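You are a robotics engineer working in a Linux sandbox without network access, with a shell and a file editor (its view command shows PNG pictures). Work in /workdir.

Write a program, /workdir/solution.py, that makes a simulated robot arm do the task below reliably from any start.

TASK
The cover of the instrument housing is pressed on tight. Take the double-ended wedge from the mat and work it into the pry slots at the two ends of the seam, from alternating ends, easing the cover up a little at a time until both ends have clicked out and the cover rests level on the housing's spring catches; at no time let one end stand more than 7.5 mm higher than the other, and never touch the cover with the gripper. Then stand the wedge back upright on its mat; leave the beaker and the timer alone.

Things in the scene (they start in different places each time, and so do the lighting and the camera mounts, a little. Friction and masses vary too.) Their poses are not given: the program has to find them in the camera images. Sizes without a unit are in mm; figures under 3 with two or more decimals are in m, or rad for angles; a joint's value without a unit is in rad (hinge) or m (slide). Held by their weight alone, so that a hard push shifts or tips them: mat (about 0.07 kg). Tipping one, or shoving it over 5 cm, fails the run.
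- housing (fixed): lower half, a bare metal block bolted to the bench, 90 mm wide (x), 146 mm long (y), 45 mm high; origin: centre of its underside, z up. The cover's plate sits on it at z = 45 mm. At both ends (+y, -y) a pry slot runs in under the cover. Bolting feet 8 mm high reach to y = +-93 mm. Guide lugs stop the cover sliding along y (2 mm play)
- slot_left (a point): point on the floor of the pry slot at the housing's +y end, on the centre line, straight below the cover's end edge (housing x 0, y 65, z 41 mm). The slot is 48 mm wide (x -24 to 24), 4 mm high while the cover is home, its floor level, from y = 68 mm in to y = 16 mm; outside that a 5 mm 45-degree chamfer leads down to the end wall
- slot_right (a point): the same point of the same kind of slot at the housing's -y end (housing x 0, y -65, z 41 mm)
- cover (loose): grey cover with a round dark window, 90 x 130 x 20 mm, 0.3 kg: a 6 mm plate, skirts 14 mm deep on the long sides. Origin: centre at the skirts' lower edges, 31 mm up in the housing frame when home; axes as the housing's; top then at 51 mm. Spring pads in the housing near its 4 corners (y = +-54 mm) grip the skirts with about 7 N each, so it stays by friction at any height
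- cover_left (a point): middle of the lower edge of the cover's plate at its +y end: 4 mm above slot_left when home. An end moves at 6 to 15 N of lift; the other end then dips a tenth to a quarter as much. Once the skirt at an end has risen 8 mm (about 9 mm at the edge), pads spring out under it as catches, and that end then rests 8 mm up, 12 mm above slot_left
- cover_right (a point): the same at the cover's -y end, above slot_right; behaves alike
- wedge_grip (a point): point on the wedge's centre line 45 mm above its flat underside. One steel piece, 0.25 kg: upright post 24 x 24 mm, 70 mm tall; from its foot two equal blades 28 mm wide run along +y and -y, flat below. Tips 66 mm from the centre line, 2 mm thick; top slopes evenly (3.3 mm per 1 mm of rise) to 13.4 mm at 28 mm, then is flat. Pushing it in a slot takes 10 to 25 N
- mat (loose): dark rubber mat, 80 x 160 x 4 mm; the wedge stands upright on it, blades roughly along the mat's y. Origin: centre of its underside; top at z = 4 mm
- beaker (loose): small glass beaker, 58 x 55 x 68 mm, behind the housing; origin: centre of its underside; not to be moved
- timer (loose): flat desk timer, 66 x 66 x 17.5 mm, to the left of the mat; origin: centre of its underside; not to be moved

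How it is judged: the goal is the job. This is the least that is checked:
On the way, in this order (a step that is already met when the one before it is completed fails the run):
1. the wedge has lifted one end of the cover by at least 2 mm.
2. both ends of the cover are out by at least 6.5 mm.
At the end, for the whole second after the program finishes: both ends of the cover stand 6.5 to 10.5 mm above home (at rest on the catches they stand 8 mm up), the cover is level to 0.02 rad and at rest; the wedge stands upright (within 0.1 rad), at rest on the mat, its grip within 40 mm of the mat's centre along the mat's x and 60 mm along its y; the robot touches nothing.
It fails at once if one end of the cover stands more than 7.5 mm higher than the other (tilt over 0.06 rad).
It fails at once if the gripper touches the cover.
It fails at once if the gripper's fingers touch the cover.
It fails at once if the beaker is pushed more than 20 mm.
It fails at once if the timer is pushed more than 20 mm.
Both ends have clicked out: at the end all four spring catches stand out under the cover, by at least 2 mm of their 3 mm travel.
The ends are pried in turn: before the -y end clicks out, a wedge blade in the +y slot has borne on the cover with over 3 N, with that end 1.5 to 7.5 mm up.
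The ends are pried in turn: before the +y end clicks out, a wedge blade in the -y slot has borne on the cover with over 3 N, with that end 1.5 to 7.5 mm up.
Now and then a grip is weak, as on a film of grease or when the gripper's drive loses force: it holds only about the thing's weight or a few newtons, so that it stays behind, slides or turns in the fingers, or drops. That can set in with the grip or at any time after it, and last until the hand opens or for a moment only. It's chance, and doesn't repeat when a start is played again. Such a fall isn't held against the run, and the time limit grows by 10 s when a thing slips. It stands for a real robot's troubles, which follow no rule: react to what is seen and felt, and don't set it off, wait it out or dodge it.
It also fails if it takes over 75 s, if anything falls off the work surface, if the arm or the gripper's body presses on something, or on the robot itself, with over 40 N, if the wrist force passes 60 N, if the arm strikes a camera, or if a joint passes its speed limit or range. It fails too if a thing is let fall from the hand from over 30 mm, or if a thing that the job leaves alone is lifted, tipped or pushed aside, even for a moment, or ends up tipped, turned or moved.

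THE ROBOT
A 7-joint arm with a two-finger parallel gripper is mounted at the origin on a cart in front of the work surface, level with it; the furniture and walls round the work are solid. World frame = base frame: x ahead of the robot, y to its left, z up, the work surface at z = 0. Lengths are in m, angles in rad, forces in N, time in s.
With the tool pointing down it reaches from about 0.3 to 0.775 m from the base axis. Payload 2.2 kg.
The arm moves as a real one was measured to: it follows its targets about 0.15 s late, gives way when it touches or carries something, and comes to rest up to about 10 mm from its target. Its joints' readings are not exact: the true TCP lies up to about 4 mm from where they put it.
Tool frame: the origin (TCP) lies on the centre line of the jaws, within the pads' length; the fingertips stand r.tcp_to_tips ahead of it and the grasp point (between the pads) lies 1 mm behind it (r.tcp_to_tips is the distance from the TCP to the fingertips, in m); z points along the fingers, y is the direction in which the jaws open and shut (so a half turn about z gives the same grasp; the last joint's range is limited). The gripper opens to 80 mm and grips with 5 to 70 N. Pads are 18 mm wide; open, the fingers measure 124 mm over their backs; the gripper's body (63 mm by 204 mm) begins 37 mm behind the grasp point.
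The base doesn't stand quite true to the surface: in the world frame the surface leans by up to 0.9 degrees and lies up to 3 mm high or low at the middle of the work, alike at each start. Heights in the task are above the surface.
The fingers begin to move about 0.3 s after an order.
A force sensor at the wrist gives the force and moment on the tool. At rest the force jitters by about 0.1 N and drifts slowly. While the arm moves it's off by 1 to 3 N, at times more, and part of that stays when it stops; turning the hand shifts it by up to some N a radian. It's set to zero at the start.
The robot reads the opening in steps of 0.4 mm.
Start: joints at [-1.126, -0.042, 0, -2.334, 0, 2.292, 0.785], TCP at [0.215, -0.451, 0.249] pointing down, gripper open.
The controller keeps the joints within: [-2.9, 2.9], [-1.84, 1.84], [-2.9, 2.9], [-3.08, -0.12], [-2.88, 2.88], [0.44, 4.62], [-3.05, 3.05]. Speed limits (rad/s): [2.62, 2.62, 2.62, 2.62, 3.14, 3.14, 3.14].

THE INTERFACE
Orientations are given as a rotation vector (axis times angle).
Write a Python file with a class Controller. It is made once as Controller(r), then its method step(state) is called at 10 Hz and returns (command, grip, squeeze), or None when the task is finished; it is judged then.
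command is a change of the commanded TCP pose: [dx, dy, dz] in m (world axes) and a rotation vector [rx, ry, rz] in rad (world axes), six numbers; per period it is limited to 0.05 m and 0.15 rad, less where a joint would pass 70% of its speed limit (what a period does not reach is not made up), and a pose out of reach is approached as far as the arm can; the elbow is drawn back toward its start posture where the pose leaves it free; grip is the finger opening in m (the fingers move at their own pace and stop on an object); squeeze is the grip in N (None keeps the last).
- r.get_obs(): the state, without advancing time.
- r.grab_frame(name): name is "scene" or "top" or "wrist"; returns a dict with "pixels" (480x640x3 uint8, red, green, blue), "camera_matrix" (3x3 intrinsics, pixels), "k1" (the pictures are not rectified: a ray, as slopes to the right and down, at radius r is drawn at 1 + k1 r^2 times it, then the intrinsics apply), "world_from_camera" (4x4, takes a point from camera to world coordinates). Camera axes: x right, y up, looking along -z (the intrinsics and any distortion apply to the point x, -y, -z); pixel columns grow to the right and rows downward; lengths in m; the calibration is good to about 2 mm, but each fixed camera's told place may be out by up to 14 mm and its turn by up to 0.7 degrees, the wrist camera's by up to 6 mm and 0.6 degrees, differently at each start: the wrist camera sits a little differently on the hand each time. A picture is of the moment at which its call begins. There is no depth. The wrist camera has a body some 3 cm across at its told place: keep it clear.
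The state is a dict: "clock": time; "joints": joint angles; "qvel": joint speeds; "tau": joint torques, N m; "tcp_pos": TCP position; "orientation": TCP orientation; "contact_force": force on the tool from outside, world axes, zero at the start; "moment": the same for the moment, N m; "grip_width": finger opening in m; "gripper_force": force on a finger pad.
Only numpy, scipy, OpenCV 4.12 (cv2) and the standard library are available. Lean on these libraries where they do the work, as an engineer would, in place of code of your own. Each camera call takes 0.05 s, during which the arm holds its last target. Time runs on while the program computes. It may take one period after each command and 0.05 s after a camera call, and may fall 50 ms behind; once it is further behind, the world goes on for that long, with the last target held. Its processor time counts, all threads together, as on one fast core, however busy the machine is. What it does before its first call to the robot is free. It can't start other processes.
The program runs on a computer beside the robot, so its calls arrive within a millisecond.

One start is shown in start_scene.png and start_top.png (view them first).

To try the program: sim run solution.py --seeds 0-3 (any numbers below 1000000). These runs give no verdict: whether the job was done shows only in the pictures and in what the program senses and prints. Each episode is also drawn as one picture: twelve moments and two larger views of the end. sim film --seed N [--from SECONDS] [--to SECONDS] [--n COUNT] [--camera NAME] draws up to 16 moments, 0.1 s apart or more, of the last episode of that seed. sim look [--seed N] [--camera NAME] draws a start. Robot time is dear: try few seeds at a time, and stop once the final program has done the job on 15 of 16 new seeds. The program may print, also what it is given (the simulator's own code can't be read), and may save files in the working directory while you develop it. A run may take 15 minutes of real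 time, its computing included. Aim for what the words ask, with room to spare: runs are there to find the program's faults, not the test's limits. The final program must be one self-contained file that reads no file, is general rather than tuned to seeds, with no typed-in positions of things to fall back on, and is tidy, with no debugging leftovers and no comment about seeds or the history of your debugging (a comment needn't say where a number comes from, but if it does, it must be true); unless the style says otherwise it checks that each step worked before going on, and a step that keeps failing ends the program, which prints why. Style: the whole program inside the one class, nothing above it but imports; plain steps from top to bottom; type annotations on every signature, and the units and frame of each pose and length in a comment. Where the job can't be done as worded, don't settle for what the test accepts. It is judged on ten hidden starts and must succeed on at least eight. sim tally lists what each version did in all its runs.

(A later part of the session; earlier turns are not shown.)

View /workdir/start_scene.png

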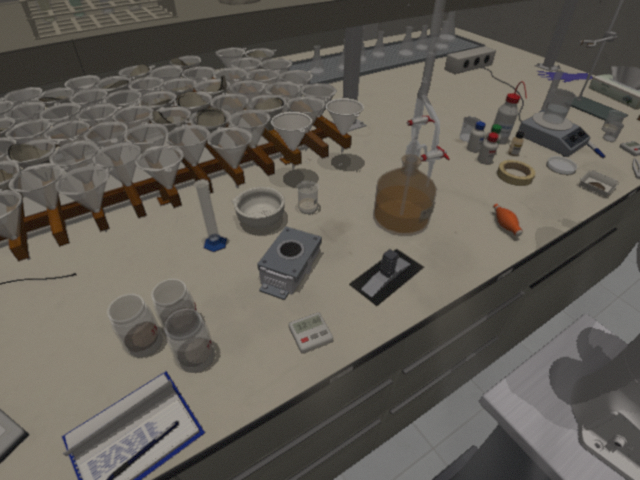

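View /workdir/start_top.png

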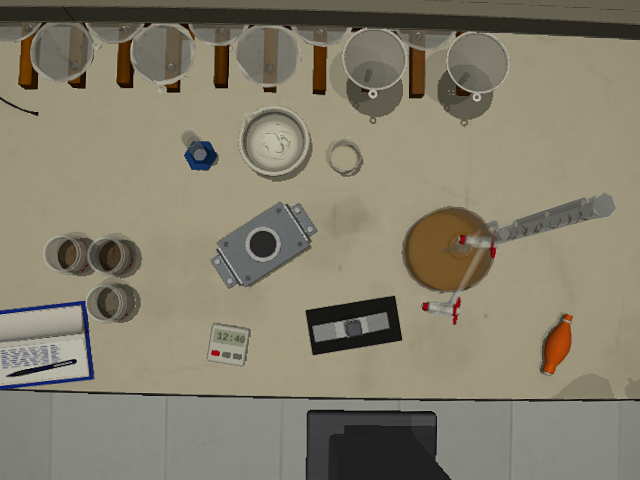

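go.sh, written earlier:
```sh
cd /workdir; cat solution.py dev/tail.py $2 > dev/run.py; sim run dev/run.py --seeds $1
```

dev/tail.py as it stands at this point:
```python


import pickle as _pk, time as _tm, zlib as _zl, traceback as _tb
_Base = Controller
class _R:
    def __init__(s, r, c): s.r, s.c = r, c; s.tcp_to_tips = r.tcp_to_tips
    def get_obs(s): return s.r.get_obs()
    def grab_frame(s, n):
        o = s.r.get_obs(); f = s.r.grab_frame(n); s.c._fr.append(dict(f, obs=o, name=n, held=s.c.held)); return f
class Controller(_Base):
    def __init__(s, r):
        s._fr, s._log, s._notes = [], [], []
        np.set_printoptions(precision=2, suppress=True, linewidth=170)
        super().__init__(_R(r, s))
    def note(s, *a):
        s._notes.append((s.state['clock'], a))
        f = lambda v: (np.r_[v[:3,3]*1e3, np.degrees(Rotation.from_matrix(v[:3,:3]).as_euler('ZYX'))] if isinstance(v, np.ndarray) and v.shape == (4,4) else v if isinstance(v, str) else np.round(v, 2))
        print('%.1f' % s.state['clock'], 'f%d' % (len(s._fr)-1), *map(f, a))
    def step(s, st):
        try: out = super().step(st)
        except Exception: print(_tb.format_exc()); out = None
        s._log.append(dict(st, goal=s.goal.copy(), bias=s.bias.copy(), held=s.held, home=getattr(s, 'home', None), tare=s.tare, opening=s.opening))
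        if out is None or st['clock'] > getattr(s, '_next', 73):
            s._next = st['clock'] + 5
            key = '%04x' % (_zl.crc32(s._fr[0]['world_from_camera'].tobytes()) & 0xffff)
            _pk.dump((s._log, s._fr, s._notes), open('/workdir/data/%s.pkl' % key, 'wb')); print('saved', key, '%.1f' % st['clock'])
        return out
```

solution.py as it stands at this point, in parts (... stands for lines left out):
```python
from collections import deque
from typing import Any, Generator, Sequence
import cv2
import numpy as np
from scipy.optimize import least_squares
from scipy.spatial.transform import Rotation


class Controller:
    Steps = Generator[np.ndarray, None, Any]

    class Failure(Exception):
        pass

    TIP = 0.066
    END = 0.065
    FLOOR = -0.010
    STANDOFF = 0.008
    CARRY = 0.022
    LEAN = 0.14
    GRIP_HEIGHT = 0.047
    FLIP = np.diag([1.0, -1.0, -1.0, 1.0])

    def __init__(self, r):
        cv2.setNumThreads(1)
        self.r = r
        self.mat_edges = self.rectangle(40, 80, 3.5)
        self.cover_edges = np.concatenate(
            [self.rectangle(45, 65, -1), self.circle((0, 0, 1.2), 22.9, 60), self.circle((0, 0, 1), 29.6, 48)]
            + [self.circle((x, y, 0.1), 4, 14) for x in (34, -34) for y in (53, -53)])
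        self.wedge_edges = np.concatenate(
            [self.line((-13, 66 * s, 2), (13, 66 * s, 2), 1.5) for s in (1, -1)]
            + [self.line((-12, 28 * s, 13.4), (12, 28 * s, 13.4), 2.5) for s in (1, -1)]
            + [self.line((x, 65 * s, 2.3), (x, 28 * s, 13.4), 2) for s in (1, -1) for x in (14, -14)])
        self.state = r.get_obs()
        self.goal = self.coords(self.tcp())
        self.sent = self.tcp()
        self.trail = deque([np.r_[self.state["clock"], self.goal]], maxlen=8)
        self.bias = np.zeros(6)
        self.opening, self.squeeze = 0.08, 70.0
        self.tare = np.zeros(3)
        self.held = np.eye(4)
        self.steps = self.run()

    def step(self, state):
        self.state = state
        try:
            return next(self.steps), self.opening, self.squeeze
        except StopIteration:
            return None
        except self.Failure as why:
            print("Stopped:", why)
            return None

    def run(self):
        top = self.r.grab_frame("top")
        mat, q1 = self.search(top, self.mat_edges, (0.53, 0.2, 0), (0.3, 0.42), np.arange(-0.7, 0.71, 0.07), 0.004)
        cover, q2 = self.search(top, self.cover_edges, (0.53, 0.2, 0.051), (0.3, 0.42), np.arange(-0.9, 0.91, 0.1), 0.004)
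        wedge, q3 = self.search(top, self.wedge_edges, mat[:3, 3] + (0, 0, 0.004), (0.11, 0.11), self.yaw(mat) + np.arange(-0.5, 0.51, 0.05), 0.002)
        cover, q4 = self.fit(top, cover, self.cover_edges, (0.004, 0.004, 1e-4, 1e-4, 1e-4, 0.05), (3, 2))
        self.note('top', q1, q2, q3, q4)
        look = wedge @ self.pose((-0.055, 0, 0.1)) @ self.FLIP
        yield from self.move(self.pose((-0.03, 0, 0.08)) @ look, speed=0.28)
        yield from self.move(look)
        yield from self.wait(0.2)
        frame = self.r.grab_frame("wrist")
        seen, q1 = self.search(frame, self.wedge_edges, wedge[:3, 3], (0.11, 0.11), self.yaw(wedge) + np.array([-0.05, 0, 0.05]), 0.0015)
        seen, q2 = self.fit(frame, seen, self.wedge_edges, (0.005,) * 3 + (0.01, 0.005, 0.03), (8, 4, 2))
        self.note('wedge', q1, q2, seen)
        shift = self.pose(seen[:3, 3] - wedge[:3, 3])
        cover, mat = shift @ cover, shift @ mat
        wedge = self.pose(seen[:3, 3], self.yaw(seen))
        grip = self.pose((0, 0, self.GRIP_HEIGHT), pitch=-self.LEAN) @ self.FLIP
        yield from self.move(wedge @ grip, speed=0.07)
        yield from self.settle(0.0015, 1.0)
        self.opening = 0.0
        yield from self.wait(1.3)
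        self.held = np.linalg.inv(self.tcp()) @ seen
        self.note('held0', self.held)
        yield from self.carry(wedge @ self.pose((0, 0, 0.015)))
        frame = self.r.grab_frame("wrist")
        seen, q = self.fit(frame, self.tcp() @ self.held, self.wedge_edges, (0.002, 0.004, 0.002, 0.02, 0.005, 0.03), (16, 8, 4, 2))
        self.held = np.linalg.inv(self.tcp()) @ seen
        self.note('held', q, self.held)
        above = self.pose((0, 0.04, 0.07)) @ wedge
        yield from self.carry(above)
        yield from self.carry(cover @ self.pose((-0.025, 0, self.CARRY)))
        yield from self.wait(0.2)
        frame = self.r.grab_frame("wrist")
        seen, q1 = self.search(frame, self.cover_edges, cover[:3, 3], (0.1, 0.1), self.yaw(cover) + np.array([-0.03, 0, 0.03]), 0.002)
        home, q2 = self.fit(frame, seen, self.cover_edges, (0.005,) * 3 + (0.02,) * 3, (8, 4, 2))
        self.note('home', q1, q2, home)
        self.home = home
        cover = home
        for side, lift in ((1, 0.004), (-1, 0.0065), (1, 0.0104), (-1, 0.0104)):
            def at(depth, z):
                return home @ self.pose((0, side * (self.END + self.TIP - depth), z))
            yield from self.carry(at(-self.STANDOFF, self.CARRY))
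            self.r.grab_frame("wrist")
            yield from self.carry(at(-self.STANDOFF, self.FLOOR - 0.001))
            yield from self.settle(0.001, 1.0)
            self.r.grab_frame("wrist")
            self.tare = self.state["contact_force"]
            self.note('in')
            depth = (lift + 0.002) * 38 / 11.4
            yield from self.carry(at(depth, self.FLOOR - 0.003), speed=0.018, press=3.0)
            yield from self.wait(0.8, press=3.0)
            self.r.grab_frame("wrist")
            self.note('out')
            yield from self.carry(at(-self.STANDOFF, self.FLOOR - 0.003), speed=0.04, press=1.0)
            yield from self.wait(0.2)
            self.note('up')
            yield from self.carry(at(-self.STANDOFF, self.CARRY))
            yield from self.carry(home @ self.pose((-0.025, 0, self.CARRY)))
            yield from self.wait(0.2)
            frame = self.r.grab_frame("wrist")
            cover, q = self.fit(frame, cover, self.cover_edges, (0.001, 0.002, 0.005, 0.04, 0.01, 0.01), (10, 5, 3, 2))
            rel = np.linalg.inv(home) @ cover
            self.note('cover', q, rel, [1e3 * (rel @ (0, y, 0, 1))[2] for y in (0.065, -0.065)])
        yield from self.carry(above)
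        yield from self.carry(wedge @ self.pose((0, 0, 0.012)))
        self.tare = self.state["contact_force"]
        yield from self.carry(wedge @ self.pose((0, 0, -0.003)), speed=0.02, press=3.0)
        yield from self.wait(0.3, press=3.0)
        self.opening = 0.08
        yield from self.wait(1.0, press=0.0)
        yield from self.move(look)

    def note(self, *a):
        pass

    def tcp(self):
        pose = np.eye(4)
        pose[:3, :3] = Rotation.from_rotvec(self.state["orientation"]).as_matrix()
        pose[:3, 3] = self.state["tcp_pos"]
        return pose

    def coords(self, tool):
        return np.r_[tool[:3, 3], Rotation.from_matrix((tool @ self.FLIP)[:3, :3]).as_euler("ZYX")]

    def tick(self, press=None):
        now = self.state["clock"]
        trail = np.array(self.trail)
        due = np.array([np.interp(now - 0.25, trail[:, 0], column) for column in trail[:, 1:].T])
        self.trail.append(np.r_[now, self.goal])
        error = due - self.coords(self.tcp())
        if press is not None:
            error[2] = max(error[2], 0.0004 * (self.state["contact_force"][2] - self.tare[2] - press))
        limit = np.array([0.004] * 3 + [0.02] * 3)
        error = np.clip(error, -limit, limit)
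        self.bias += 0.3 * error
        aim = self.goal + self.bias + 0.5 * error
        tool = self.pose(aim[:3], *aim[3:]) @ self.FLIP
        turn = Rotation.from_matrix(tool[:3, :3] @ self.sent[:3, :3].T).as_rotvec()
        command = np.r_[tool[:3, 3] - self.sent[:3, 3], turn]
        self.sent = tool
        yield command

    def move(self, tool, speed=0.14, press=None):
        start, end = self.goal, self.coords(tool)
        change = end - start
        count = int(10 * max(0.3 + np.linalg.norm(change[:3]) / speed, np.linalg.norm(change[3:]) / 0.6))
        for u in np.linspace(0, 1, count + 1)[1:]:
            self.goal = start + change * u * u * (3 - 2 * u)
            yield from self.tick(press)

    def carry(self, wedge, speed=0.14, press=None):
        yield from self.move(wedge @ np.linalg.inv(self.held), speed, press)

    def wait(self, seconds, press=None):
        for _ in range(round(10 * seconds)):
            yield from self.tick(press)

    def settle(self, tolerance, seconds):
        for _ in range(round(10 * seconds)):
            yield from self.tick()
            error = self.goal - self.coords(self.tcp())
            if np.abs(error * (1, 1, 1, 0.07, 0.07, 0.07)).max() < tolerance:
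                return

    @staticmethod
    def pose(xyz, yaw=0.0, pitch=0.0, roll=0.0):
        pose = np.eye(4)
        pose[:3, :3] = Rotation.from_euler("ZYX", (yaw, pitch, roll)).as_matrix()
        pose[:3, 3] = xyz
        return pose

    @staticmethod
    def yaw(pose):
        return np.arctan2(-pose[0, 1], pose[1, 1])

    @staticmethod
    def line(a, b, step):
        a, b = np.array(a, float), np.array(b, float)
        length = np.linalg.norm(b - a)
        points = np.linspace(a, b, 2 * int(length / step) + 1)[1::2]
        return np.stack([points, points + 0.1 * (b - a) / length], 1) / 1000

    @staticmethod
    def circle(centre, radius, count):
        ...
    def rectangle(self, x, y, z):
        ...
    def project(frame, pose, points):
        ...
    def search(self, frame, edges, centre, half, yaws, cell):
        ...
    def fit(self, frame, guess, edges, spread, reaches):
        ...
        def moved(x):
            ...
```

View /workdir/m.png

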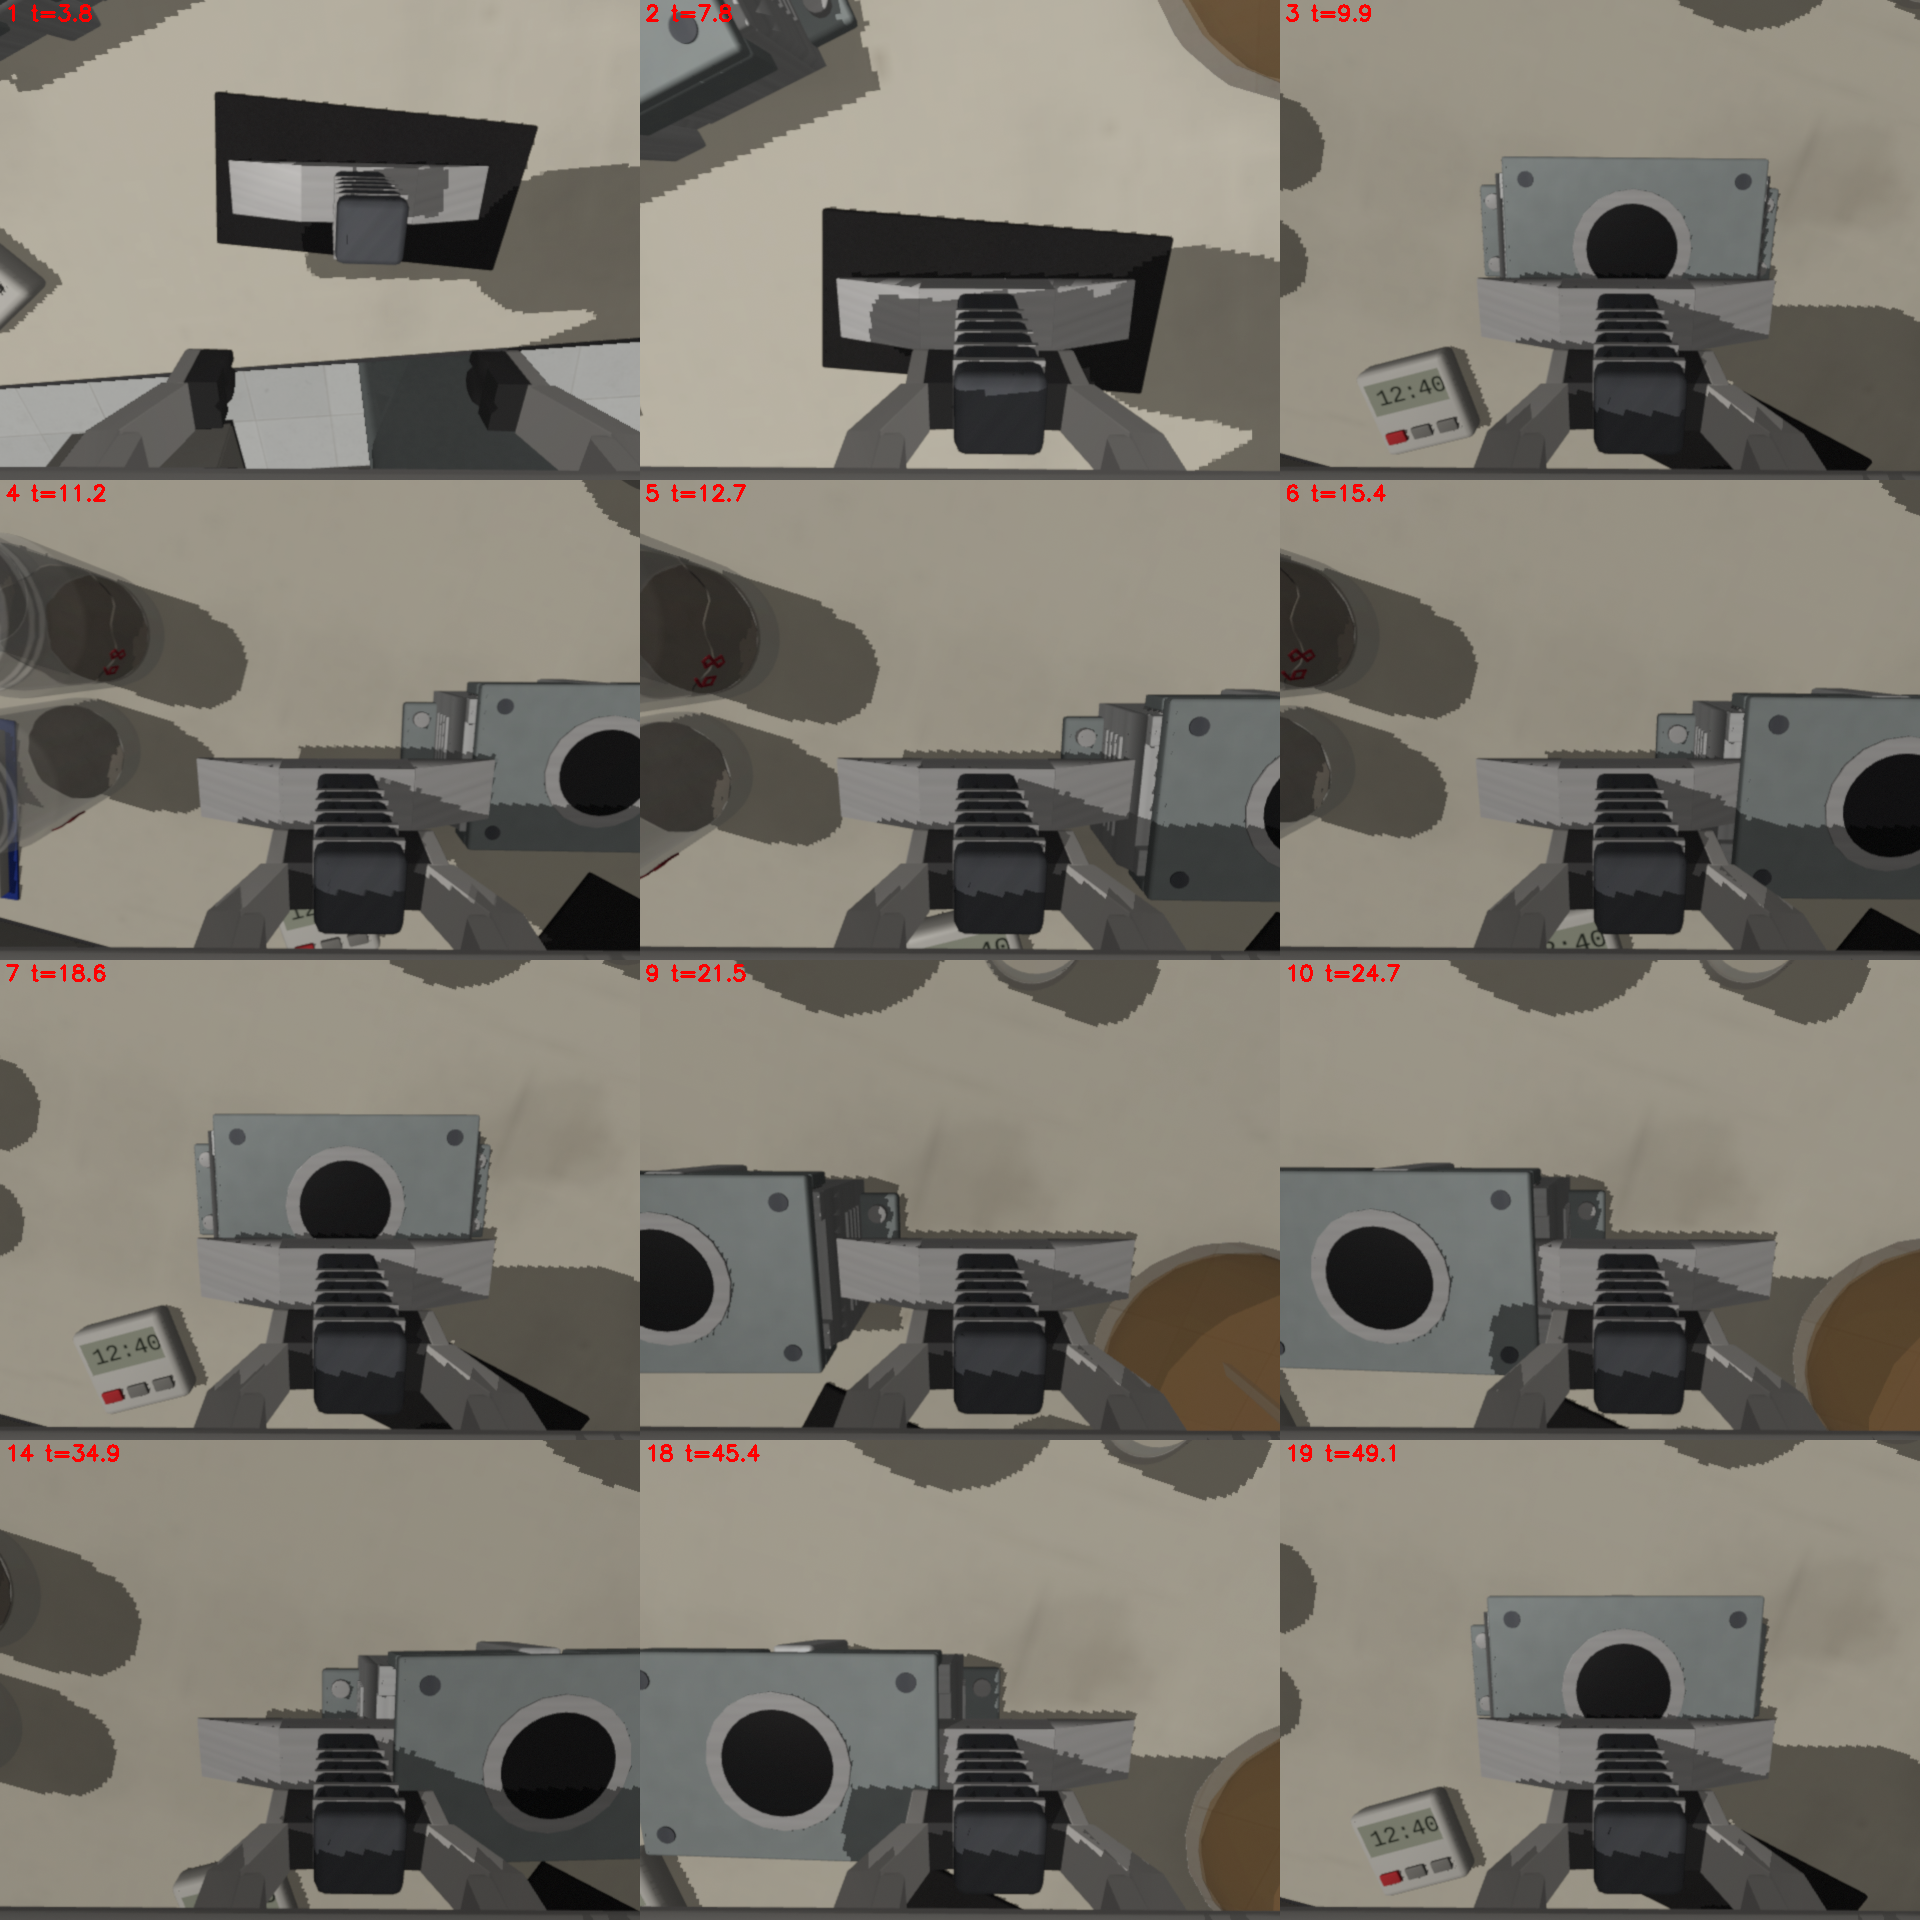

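```bash
cd /workdir; cat > dev/t4.py <<'E'
from dev.u import *; from dev.vis import V
v=V(); log,fr,notes=pickle.load(open('data/f8eb.pkl','rb')); H=log[-1]['home']
np.set_printoptions(precision=2)
cir=np.concatenate([v.circle((0,0,1.2),22.9,60),v.circle((0,0,1),29.6,48)]+[v.circle((x,y,.1),4,16) for x in (34,-34) for y in (53,-53)])
long=np.concatenate([v.line((x,-62,-1),(x,62,-1)) for x in (45,-45)])
ends=np.concatenate([v.line((-42,y,-1),(42,y,-1)) for y in (65,-65)])
def vis(f,T,e):
    p=v.project(f,T,e[:,0]); return e[~((p[:,1]>270)&(p[:,0]>190)&(p[:,0]<502))]
out=[]
exp={3:(0,0),4:(0,0),5:(0,0),6:(3.6,0),7:(3.6,0),8:(3.6,0),9:(3.6,0),10:(2.5,6.3),11:(2.5,6.3),12:(2.5,6.3),13:(2.5,6.3),14:(9.5,5),15:(8,5),16:(8,5),17:(8,5),18:(8,9.5),19:(8,8)}
for i,(a,b) in exp.items():
    f=fr[i]; G=H@v.pose((0,0,(a+b)/2e3),0,0,(a-b)/130); s=''
    for e in (np.concatenate([cir,long,ends]),np.concatenate([cir,long]),cir):
        dbg={}; T,q=v.fit(f,G,vis(f,G,e),(.001,.002,.003,.02,.003,.005),(8,4,2),dbg); rel=np.linalg.inv(H)@T
        s+=' | %.2f xy %5.1f %5.1f p %4.1f h %5.1f %5.1f'%(q,*rel[:2,3]*1e3,-np.degrees(rel[2,0]),*[1e3*(rel@(0,y,0,1))[2] for y in (.065,-.065)])
        if len(e)>300 and i in (3,7,11,19,14,18):
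            im=cv2.resize(f['pixels'],None,fx=3,fy=3,interpolation=cv2.INTER_CUBIC)
            for p,g in zip(dbg['p'],dbg['good']): cv2.circle(im,tuple(np.rint(p*3+1).astype(int)),1,(0,255,0) if g else (255,0,0),-1)
            x={14:1000,18:0}.get(i,580); y=580 if i in (14,18) else 400; out.append(im[y:y+600,x:x+920])
    print(i,(a,b),s)
save('m.png',np.vstack([np.hstack(out[i:i+2]) for i in (0,2,4)]))
E
python3 -m dev.t4
```

View /workdir/m.png

```text
3 (0, 0)  | 0.96 xy   0.0  -0.0 p -0.9 h  -0.1  -0.4 | 1.00 xy   0.0  -0.0 p -1.1 h  -1.2  -0.1 | 1.00 xy  -0.1   0.0 p -0.1 h  -1.4   0.5
4 (0, 0)  | 0.92 xy  -0.3   0.1 p  0.3 h  -0.8   1.1 | 0.99 xy  -0.4  -0.1 p  0.4 h  -1.0   0.8 | 0.99 xy  -0.2   0.3 p  0.1 h  -0.7   1.6
5 (0, 0)  | 1.00 xy  -0.3   0.4 p  0.4 h  -0.2   0.8 | 1.00 xy  -0.2   0.5 p  0.3 h  -0.2   1.2 | 1.00 xy   0.1   0.8 p  0.1 h   0.2   1.1
6 (3.6, 0)  | 0.96 xy  -0.8  -1.4 p  0.4 h   2.6   0.8 | 0.96 xy  -0.7  -1.3 p  0.4 h   2.6   0.9 | 1.00 xy  -0.6  -1.2 p  0.1 h   2.7   1.3
7 (3.6, 0)  | 0.97 xy  -0.4  -0.8 p -1.1 h   2.1  -0.6 | 1.00 xy  -0.4  -0.7 p -1.0 h   2.4  -0.1 | 1.00 xy  -0.5  -0.7 p -0.1 h   2.3   0.3
8 (3.6, 0)  | 0.91 xy  -0.5  -0.8 p  0.1 h   1.5  -0.8 | 0.85 xy  -0.3  -1.1 p  0.1 h   1.9  -0.5 | 1.00 xy  -0.4  -1.0 p  0.1 h   1.9  -0.7
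9 (3.6, 0)  | 0.94 xy  -1.1   0.1 p  0.9 h  -0.4  -1.2 | 0.99 xy  -0.4  -0.9 p  0.1 h   2.1  -0.5 | 1.00 xy  -0.3  -1.0 p  0.0 h   2.2  -0.4
10 (2.5, 6.3)  | 0.96 xy  -0.4   1.9 p -0.1 h   0.8   5.6 | 0.99 xy  -0.4   1.9 p -0.1 h   0.9   5.6 | 1.00 xy  -0.3   1.8 p -0.2 h   1.0   5.7
11 (2.5, 6.3)  | 0.99 xy  -0.1   1.0 p -1.9 h   0.2   5.6 | 1.00 xy  -0.1   1.0 p -1.4 h   0.8   6.4 | 1.00 xy  -0.2   1.0 p -0.7 h   0.9   6.5
12 (2.5, 6.3)  | 0.99 xy  -0.5   0.8 p -0.0 h   1.6   7.2 | 0.99 xy  -0.4   0.9 p -0.0 h   1.7   7.3 | 0.99 xy  -0.5   0.8 p -0.0 h   1.4   7.5
13 (2.5, 6.3)  | 1.00 xy  -0.5   1.2 p  0.0 h   2.2   7.0 | 1.00 xy  -0.5   1.3 p -0.0 h   2.2   7.4 | 1.00 xy  -0.3   1.5 p -0.0 h   2.4   7.6
14 (9.5, 5)  | 0.92 xy  -1.7  -1.5 p -1.0 h   9.5   5.6 | 0.96 xy  -1.7  -1.5 p -1.0 h   9.4   5.6 | 1.00 xy  -1.7  -1.5 p -1.0 h   9.5   5.6
15 (8, 5)  | 0.91 xy  -1.1  -1.5 p -1.9 h  10.7   4.4 | 1.00 xy  -1.1  -1.5 p -1.8 h   8.1   4.9 | 1.00 xy  -1.2  -1.5 p -1.2 h   8.1   5.2
16 (8, 5)  | 0.95 xy  -1.2  -1.6 p -0.9 h   7.3   3.8 | 1.00 xy  -1.1  -1.7 p -1.0 h   7.5   3.9 | 1.00 xy  -1.0  -1.8 p -1.0 h   7.6   4.2
17 (8, 5)  | 0.91 xy  -1.8  -0.7 p -0.2 h   5.2   3.6 | 0.96 xy  -1.2  -1.6 p -0.9 h   7.5   4.1 | 1.00 xy  -1.0  -1.9 p -1.1 h   7.9   4.5
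18 (8, 9.5)  | 0.93 xy  -1.9   1.2 p  0.2 h   6.3   9.9 | 0.97 xy  -1.9   1.3 p  0.2 h   6.2   9.9 | 1.00 xy  -1.9   1.2 p  0.2 h   6.3  10.0
19 (8, 8)  | 0.92 xy  -1.4  -1.5 p -1.2 h  10.4   7.7 | 1.00 xy  -1.3  -1.6 p -1.8 h   6.4   7.8 | 1.00 xy  -1.5  -1.6 p -0.0 h   6.6   8.5
```

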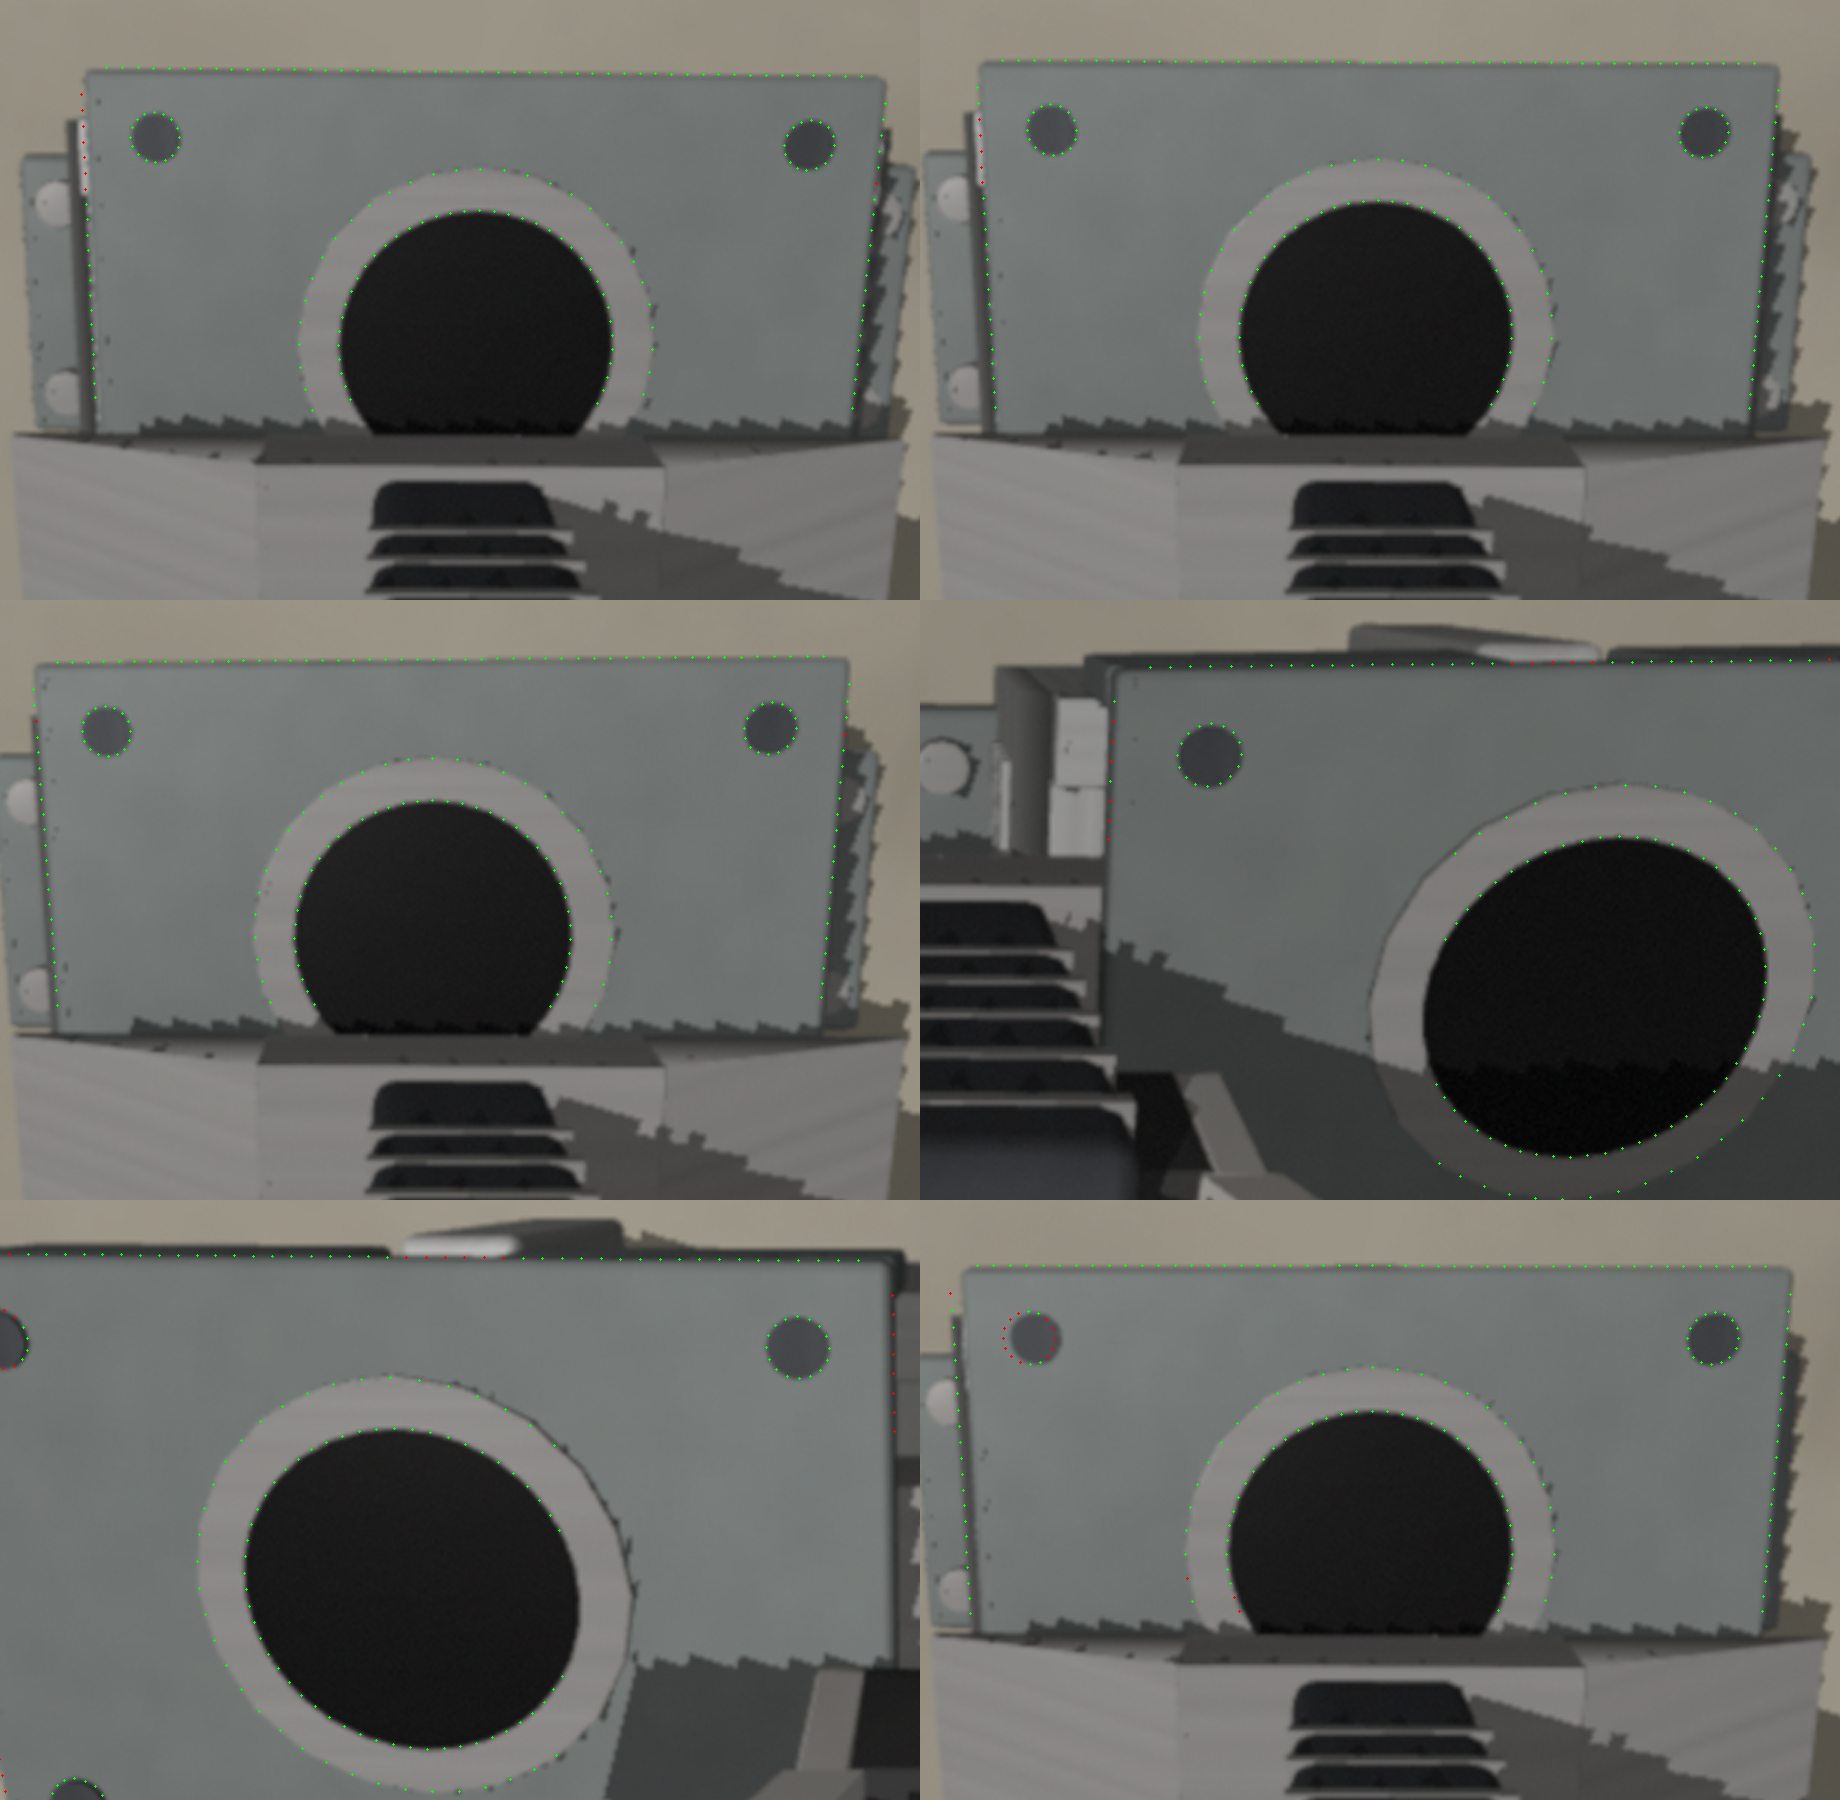

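```bash
cd /workdir; cat > dev/t5.py <<'E'
from dev.u import *
import sys
def jac(q,tcp):
    T=np.eye(4); J=[]
    for a,d,al,t in zip((0,0,0,.0825,-.0825,0,.088),(.333,0,.316,0,.384,0,0),np.pi/2*np.array((0,-1,1,1,-1,1,1)),q):
        M=np.eye(4); M[:3,:3]=R.from_euler('XZ',(al,t)).as_matrix(); M[:3,3]=(a,-d*np.sin(al),d*np.cos(al)); T=T@M
        J.append(np.r_[np.cross(T[:3,2],tcp-T[:3,3]),T[:3,2]])
    return np.array(J).T,T
F=np.diag([1,-1,-1.])
def load(name):
    log=pickle.load(open(f'data/{name}.pkl','rb'))[0]; out=[]
    for i in range(2,len(log)-1):
        l,p,pp=log[i],log[i-1],log[i-2]
        if name=='p1': c,Rc=l['cp'],R.from_rotvec(l['cr'])
        elif 'sent' in p: c,Rc=p['sent'][:3,3],R.from_matrix(p['sent'][:3,:3])
        else:
            a=p['goal']+p['bias']+(p['bias']-pp['bias'])/.3*.5; c,Rc=a[:3],R.from_matrix(R.from_euler('ZYX',a[3:]).as_matrix()@F)
        e=np.r_[c-l['tcp_pos'],(Rc*R.from_rotvec(l['orientation']).inv()).as_rotvec()]
        J,T=jac(l['joints'],l['tcp_pos']); out.append((l,e,J))
    print('flange->tcp',T[:3,:3].T@(l['tcp_pos']-T[:3,3]))
    return out
if __name__=='__main__':
  for name in sys.argv[1:]:
    D=load(name); A=[];B=[]; W=np.array([1,1,1,.25,.25,.25])
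    for k,(l,e,J) in enumerate(D[1:-1],1):
        if l['clock']<8: continue
        qd=l['qvel']; tau=J.T@np.r_[l['contact_force'],l['moment']]; qdd=(D[k+1][0]['qvel']-D[k-1][0]['qvel'])/.2
        # a stuck joint may hold any error in its band: remember last direction
        s=np.tanh(qd/.01); 
        if k>1 and 'mem' in dir(): mem=np.where(abs(qd)>.012,np.sign(qd),mem)
        else: mem=s
        A.append(W[:,None]*np.hstack([J*s,J*(mem-s),J*qd,-J*tau,J*qdd])); B.append(W*e)
    A=np.vstack(A);B=np.concatenate(B); x=np.linalg.lstsq(A,B,rcond=None)[0]
    print(name,'rms before/after',B.std(),(A@x-B).std()); print(x.reshape(-1,7)*1e3); print('K',1/x[21:28])
E
python3 -m dev.t5 p1 f8eb
```

```text
flange->tcp [-0.     -0.      0.2112]
p1 rms before/after 0.006074028379036259 0.0027809418390908843
[[   0.8767    2.6969    2.2754   -1.838    21.8904    7.8196   16.1267]
 [  -0.4705    3.8833    1.2438   -1.8258   10.6771   -2.5208    7.719 ]
 [ 122.4751  251.5006  114.8123  215.663    92.8714  201.1379  157.9558]
 [   2.9303    5.6267   -6.4562  -11.1082   66.4073   11.7427 -137.2932]
 [  12.7804   14.4159   13.1961   12.66    -15.4044   12.5001    2.9347]]
K [ 341.2563  177.7241 -154.8904  -90.0239   15.0586   85.1591   -7.2837]
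flange->tcp [-0.     -0.      0.2112]
f8eb rms before/after 0.007453336830458677 0.0032429828982918005
[[  2.3369   7.2196   1.441    2.2441   8.9672   9.0955  11.0089]
 [ -0.1224   3.7658   1.3928   3.0727   1.8256   0.774    2.2121]
 [112.0306 163.5008 138.1763 182.5376 161.299  216.6546 167.9764]
 [  2.4606   1.1762   0.3697   1.6913  14.8415   4.259   28.1352]
 [  9.7166  13.2804  11.6063  11.8153  13.5371  17.1997  13.1893]]
K [ 406.4077  850.2107 2704.9623  591.2665   67.3785  234.7986   35.5427]
```

```bash
cd /workdir; python3 - <<'E'
s=open('solution.py').read()
a=s.index('    class Failure'); b=s.index('    def note(')
new='''    class Failure(Exception):
        pass

    class Slip(Exception):
        pass

    TIP = 0.066
    END = 0.065
    FLOOR = -0.010
    STANDOFF = 0.007
    CARRY = 0.022
    LEAN = 0.14
    NOSE_DOWN = 0.02
    GRIP_HEIGHT = 0.047
    FLIP = np.diag([1.0, -1.0, -1.0, 1.0])
    STICK = np.array([2.0, 4.5, 1.5, 2.2, 10.0, 7.5, 10.0]) / 1000
    EXTRA_LAG = np.array([-0.035, 0.025, -0.02, 0.035, 0.0, 0.055, 0.015])

    def __init__(self, r):
        cv2.setNumThreads(1)
        self.r = r
        self.mat_edges = self.rectangle(40, 80, 3.5)
        self.cover_marks = np.concatenate(
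            [self.circle((0, 0, 1.2), 22.9, 60), self.circle((0, 0, 1), 29.6, 40)]
            + [self.circle((x, y, 0.1), 4, 20) for x in (34, -34) for y in (53, -53)])
        self.cover_edges = np.concatenate([self.rectangle(45, 65, -1), self.cover_marks])
        self.wedge_edges = np.concatenate(
            [self.line((-13, 66 * s, 2), (13, 66 * s, 2), 1.5) for s in (1, -1)]
            + [self.line((-12, 28 * s, 13.4), (12, 28 * s, 13.4), 2.5) for s in (1, -1)]
            + [self.line((x, 65 * s, 2.3), (x, 28 * s, 13.4), 2) for s in (1, -1) for x in (14, -14)])
        self.state = r.get_obs()
        self.goal = self.coords(self.tcp())
        self.sent = self.tcp()
        self.trail = deque([np.r_[self.state["clock"], self.goal]], maxlen=8)
        self.bias = np.zeros(6)
        self.opening, self.squeeze = 0.08, 70.0
        self.tare = np.zeros(3)
        self.held = np.eye(4)
        self.home = None
        self.steps = self.run()

    def step(self, state):
        self.state = state
        try:
            return next(self.steps), self.opening, self.squeeze
        except StopIteration:
            return None
        except self.Failure as why:
            print("Stopped:", why)
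            return None

    def run(self):
        self.survey()
        yield from self.move(self.pose((-0.03, 0, 0.08)) @ self.look_pose(self.wedge), speed=0.3)
        yield from self.pick_up()
        yield from self.carry(self.pose((0, 0.04, 0.07)) @ self.wedge)
        yield from self.measure_cover()
        side = 1
        for stroke in range(4):
            near, far = self.heights[side], self.heights[-side]
            lift = (0.0056 + far + 0.25 * near) / 1.25
            lift = 0.011 if lift > 0.0092 else min(lift, 0.0068)
            yield from self.pry(side, lift)
            yield from self.measure_cover()
            side = -side
        yield from self.put_back()

    def survey(self):
        top = self.r.grab_frame("top")
        mat, q1 = self.search(top, self.mat_edges, (0.53, 0.2, 0), (0.3, 0.42), np.arange(-0.7, 0.71, 0.07), 0.004)
        cover, q2 = self.search(top, self.cover_edges, (0.53, 0.2, 0.051), (0.3, 0.42), np.arange(-0.9, 0.91, 0.1), 0.004)
        self.wedge, q3 = self.search(top, self.wedge_edges, mat[:3, 3] + (0, 0, 0.004), (0.11, 0.11), self.yaw(mat) + np.arange(-0.5, 0.51, 0.05), 0.002)
        self.cover, q4 = self.fit(top, cover, self.cover_edges, (0.004, 0.004, 0, 0, 0, 0.05), (3, 2))
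        self.mat = mat
        self.note('top', q1, q2, q3, q4)

    def look_pose(self, wedge):
        return wedge @ self.pose((-0.055, 0, 0.1)) @ self.FLIP

    def pick_up(self):
        yield from self.move(self.look_pose(self.wedge))
        yield from self.wait(0.2)
        frame = self.r.grab_frame("wrist")
        seen, q1 = self.search(frame, self.wedge_edges, self.wedge[:3, 3], (0.11, 0.11), self.yaw(self.wedge) + np.array([-0.05, 0, 0.05]), 0.0015)
        seen, q2 = self.fit(frame, seen, self.wedge_edges, (0.005,) * 3 + (0.005, 0, 0.03), (8, 4, 2))
        self.note('wedge', q1, q2, seen)
        shift = self.pose(seen[:3, 3] - self.wedge[:3, 3])
        self.cover, self.mat = shift @ self.cover, shift @ self.mat
        self.wedge = self.pose(seen[:3, 3], self.yaw(seen))
        grip = self.pose((0, 0, self.GRIP_HEIGHT), pitch=-self.LEAN) @ self.FLIP
        self.opening = 0.06
        yield from self.move(self.wedge @ grip, speed=0.07)
        yield from self.settle(0.002, 0.8)
        self.opening = 0.0
        yield from self.wait(0.9)
        self.held = np.linalg.inv(self.tcp()) @ seen
        self.note('held0', self.held)
        yield from self.carry(self.wedge @ self.pose((0, 0, 0.015)), speed=0.05)
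        frame = self.r.grab_frame("wrist")
        seen, q = self.fit(frame, self.tcp() @ self.held, self.wedge_edges, (0.002, 0.004, 0.002, 0.01, 0, 0.03), (16, 8, 4, 2))
        self.held = np.linalg.inv(self.tcp()) @ seen
        self.note('held', q, self.held)

    def in_view(self, frame, cover):
        corners = np.array([(x, y * s, z) for x, y, z in ((16, 68, 0), (-16, 68, 0), (-14, 30, 70)) for s in (1, -1)])
        hull = cv2.convexHull(self.project(frame, self.tcp() @ self.held, corners / 1000).astype(np.float32))
        pixels = self.project(frame, cover, self.cover_marks[:, 0])
        return self.cover_marks[[cv2.pointPolygonTest(hull, tuple(p), False) < 0 for p in pixels]]

    def check_hold(self, frame):
        seen, q = self.fit(frame, self.tcp() @ self.held, self.wedge_edges, (0.002, 0.0005, 0.002, 0.002, 0, 0.002), (4, 2))
        self.note('   hold', q, np.linalg.inv(self.tcp() @ self.held) @ seen)

    def measure_cover(self):
        base = self.cover if self.home is None else self.home
        yield from self.carry(base @ self.pose((-0.03, 0, self.CARRY)))
        yield from self.wait(0.2)
        frame = self.r.grab_frame("wrist")
        self.check_hold(frame)
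        if self.home is None:
            self.cover, q1 = self.search(frame, self.cover_marks, base[:3, 3], (0.08, 0.08), [self.yaw(base)], 0.0015)
        self.cover, q = self.fit(frame, self.cover, self.in_view(frame, self.cover), (0.002, 0.002, 0.004, 0.03, 0, 0.02), (10, 5, 3, 2))
        if self.home is None:
            self.home = self.cover
            self.note('home', q1, q, self.home)
        rel = np.linalg.inv(self.home) @ self.cover
        self.heights = {side: (rel @ (0, side * self.END, 0, 1))[2] for side in (1, -1)}
        self.note('cover', q, rel, [1e3 * h for h in self.heights.values()])

    def pry(self, side, lift):
        slot = self.home @ self.pose((0, side * self.END, self.FLOOR))

        def at(depth, height):
            return slot @ self.pose((0, -side * depth, height), roll=side * self.NOSE_DOWN) @ self.pose((0, side * self.TIP, 0))

        high = self.CARRY - self.FLOOR
        yield from self.carry(at(-self.STANDOFF, high))
        yield from self.wait(0.2)
        frame = self.r.grab_frame("wrist")
        self.check_hold(frame)
        seen, q = self.fit(frame, self.cover, self.in_view(frame, self.cover), (0.002, 0.002, 0.002, 0.002, 0, 0.002), (6, 3, 2))
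        shift = ((seen - self.cover) @ (0, side * self.END, 0, 1))[:3]
        self.note('slot', q, self.home[:3, :3].T @ shift * 1e3, lift * 1e3)
        slot = self.pose(shift) @ slot
        self.slot = slot
        aim = 0.001 + 0.3 * max(self.heights[side], 0)
        yield from self.carry(at(-self.STANDOFF, aim), speed=0.055)
        yield from self.settle(0.001, 0.8)
        self.tare = self.state["contact_force"]
        free_bias = self.bias.copy()
        self.note('in')
        yield from self.carry(at(0.004, aim), speed=0.02, press=0.0)
        depth = min((lift + 0.002) / (0.3 + self.NOSE_DOWN) + 0.001, 0.041)
        yield from self.carry(at(depth, -0.003), speed=0.02, press=3.0)
        for _ in range(15):
            reached = -side * (np.linalg.inv(slot) @ self.tcp() @ self.held @ (0, -side * self.TIP, 0, 1))[1]
            if reached > depth - 0.001:
                break
            yield from self.tick(3.0)
        self.r.grab_frame("wrist")
        self.note('out', depth * 1e3, reached * 1e3)
        self.bias = free_bias
        yield from self.carry(at(-self.STANDOFF, 0.001), speed=0.045)
        yield from self.wait(0.2)
        self.note('up')
        yield from self.carry(at(-self.STANDOFF, high), speed=0.08)
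        near, far = min(lift, 0.008), self.heights[-side]
        far = far if far > 0.0075 else max(far - 0.18 * (lift - self.heights[side]), 0)
        self.cover = self.home @ self.pose((0, -0.001 * side, (near + far) / 2), roll=side * (near - far) / (2 * self.END))

    def put_back(self):
        place = self.pose(self.mat[:3, 3] + (0, 0, 0.004), self.yaw(self.mat))
        yield from self.carry(self.pose((0, 0.04, 0.07)) @ place)
        yield from self.carry(place @ self.pose((0, 0, 0.012)), speed=0.09)
        self.tare = self.state["contact_force"]
        yield from self.carry(place @ self.pose((0, 0, -0.004)), speed=0.02, press=3.0)
        yield from self.wait(0.3, press=3.0)
        self.opening = 0.08
        yield from self.wait(0.8, press=0.0)
        yield from self.move(self.look_pose(place))

'''
s=s[:a]+new+s[b:]
a=s.index('    def tick('); b=s.index('    def move(')
s=s[:a]+'''    def jacobian(self):
        links = zip((0, 0, 0, 0.0825, -0.0825, 0, 0.088), (0.333, 0, 0.316, 0, 0.384, 0, 0), (0, -1, 1, 1, -1, 1, 1))
        joint, columns = np.eye(4), []
        for (a, d, quarter_turns), angle in zip(links, self.state["joints"]):
            joint = joint @ self.pose((a, 0, 0), roll=quarter_turns * np.pi / 2) @ self.pose((0, 0, d), angle)
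            columns.append(np.r_[np.cross(joint[:3, 2], self.state["tcp_pos"] - joint[:3, 3]), joint[:3, 2]])
        yaw = self.goal[3]
        rates = np.eye(6)
        rates[3:, 3:] = self.pose((0, 0, 0), yaw)[:3, 2::-1].T
        return rates @ np.array(columns).T

    def tick(self, press=None):
        now = self.state["clock"]
        trail = np.array(self.trail)
        due = np.array([np.interp(now - 0.25, trail[:, 0], column) for column in trail[:, 1:].T])
        velocity = (self.goal - trail[-1, 1:]) / 0.1
        self.trail.append(np.r_[now, self.goal])
        error = due - self.coords(self.tcp())
        if press is not None:
            error[2] = max(error[2], 0.0004 * (self.state["contact_force"][2] - self.tare[2] - press))
        limit = np.array([0.004] * 3 + [0.02] * 3)
        error = np.clip(error, -limit, limit)
        self.bias += (0.15 if press is None else 0.3) * error
        jacobian = self.jacobian()
        inverse = np.linalg.pinv(jacobian, 0.02)
        lead = self.STICK * np.tanh(inverse @ (velocity + 2.5 * error) / 0.015) + self.EXTRA_LAG * (inverse @ velocity)
        aim = self.goal + self.bias + 0.3 * error + jacobian @ lead
        tool = self.pose(aim[:3], *aim[3:]) @ self.FLIP
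        turn = Rotation.from_matrix(tool[:3, :3] @ self.sent[:3, :3].T).as_rotvec()
        command = np.r_[tool[:3, 3] - self.sent[:3, 3], turn]
        self.sent = tool
        yield command

'''+s[b:]
open('solution.py','w').write(s)
t=open('dev/tail.py').read().replace("home=getattr(s, 'home', None),","home=getattr(s, 'home', None), slot=getattr(s,'slot',None), sent=s.sent,")
open('dev/tail.py','w').write(t)
t=open('dev/lg.py').read().replace("        W=np","        if l.get('slot') is not None:\n            sg=np.sign((np.linalg.inv(H)@l['slot'])[1,3]); H=l['slot']@C.pose((0,-sg*.065,.01))\n        W=np")
open('dev/lg.py','w').write(t)
E
cat > dev/insp.py <<'E'

_B2 = Controller
class Controller(_B2):
    def put_back(s):
        yield from super().put_back()
        H = s.home
        yield from s.move(H @ s.pose((-0.14, 0, 0.09)) @ s.FLIP, speed=.2)
        yield from s.move(H @ s.pose((0.02, 0, 0.06), pitch=0.0) @ s.FLIP, speed=.2)
        yield from s.move(H @ s.pose((0.04, 0, 0.04), pitch=0.3) @ s.FLIP, speed=.2)
        yield from s.wait(.3); s.r.grab_frame('wrist'); s.note('inspect')
E
bash dev/go.sh 1 dev/insp.py
```

```text
seed 1: ran (55.92 s, 0.47 s of it while the program computed)
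  peaks (forces smoothed over 0.04 s; joint_speed as a share of its limit): {'wrist_N': 18.29, 'joint_speed': 0.48}
  printed:
    0.0 f0 top 0.82 0.53 0.84 0.87
    3.7 f1 wedge 0.69 0.98 [436.66  84.73   7.5   -0.02  -0.    -0.  ]
    6.2 f1 held0 [  -6.8    -0.98   45.76   -0.16   -7.81 -179.78]
    6.7 f2 held 0.84 [  -6.28   -3.89   46.18    0.06   -7.81 -179.74]
    9.2 f3    hold 0.83 [-0.13  0.11 -0.24  0.01  0.   -0.02]
    9.2 f3 home 0.53 0.97 [570.3  293.98  53.1   36.35   0.    -0.33]
    9.2 f3 cover 0.97 [ 0.  0.  0.  0.  0. -0.] [-0.  0.]
    10.8 f4    hold 0.8 [-0.09  0.07 -0.23  0.06  0.   -0.02]
    10.8 f4 slot 0.97 [1.2  0.36 0.79] 4.48
    12.4 f4 in
    15.3 f5 out 21.25 22.53
    16.5 f5 up
    18.6 f6    hold 0.81 [-0.13  0.12 -0.24  0.    0.   -0.01]
    18.6 f6 cover 0.96 [ 0.1  -0.72  2.06 -0.02  0.    1.83] [ 4.14 -0.01]
    20.1 f7    hold 0.84 [-0.13  0.18 -0.27 -0.01 -0.   -0.  ]
    20.1 f7 slot 0.98 [-1.05 -0.41  0.7 ] 6.8
    21.2 f7 in
    24.6 f8 out 28.5 28.34
    25.8 f8 up
    27.9 f9    hold 0.81 [-0.18  0.14 -0.29 -0.   -0.   -0.03]
    27.9 f9 cover 0.99 [ 0.09  1.52  4.84  0.06  0.   -1.61] [3.01 6.66]
    29.5 f10    hold 0.8 [-0.09  0.04 -0.2   0.04  0.   -0.01]
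    29.5 f10 slot 0.99 [1.16 0.27 0.22] 11.0
    30.4 f10 in
    33.3 f11 out 41.0 50.08
    34.9 f11 up
    37.0 f12    hold 0.83 [-0.14  0.1  -0.27 -0.   -0.   -0.02]
    37.0 f12 cover 0.97 [ 0.03 -1.19  6.99  0.06 -0.    1.41] [8.59 5.39]
    38.5 f13    hold 0.83 [-0.15  0.14 -0.28  0.    0.   -0.03]
    38.5 f13 slot 0.98 [-1.11 -0.46  0.56] 11.0
    39.6 f13 in
    42.5 f14 out 41.0 42.98
    44.0 f14 up
    46.1 f15    hold 0.83 [-0.16  0.12 -0.26 -0.   -0.   -0.03]
    46.1 f15 cover 0.95 [-0.23  1.9   8.2  -0.05  0.    0.12] [8.33 8.06]
    54.6 f16 inspect
    saved 3dc5 54.6
seed 1 drawn, picture: /workdir/pics/film_4_1.png
1 run
```

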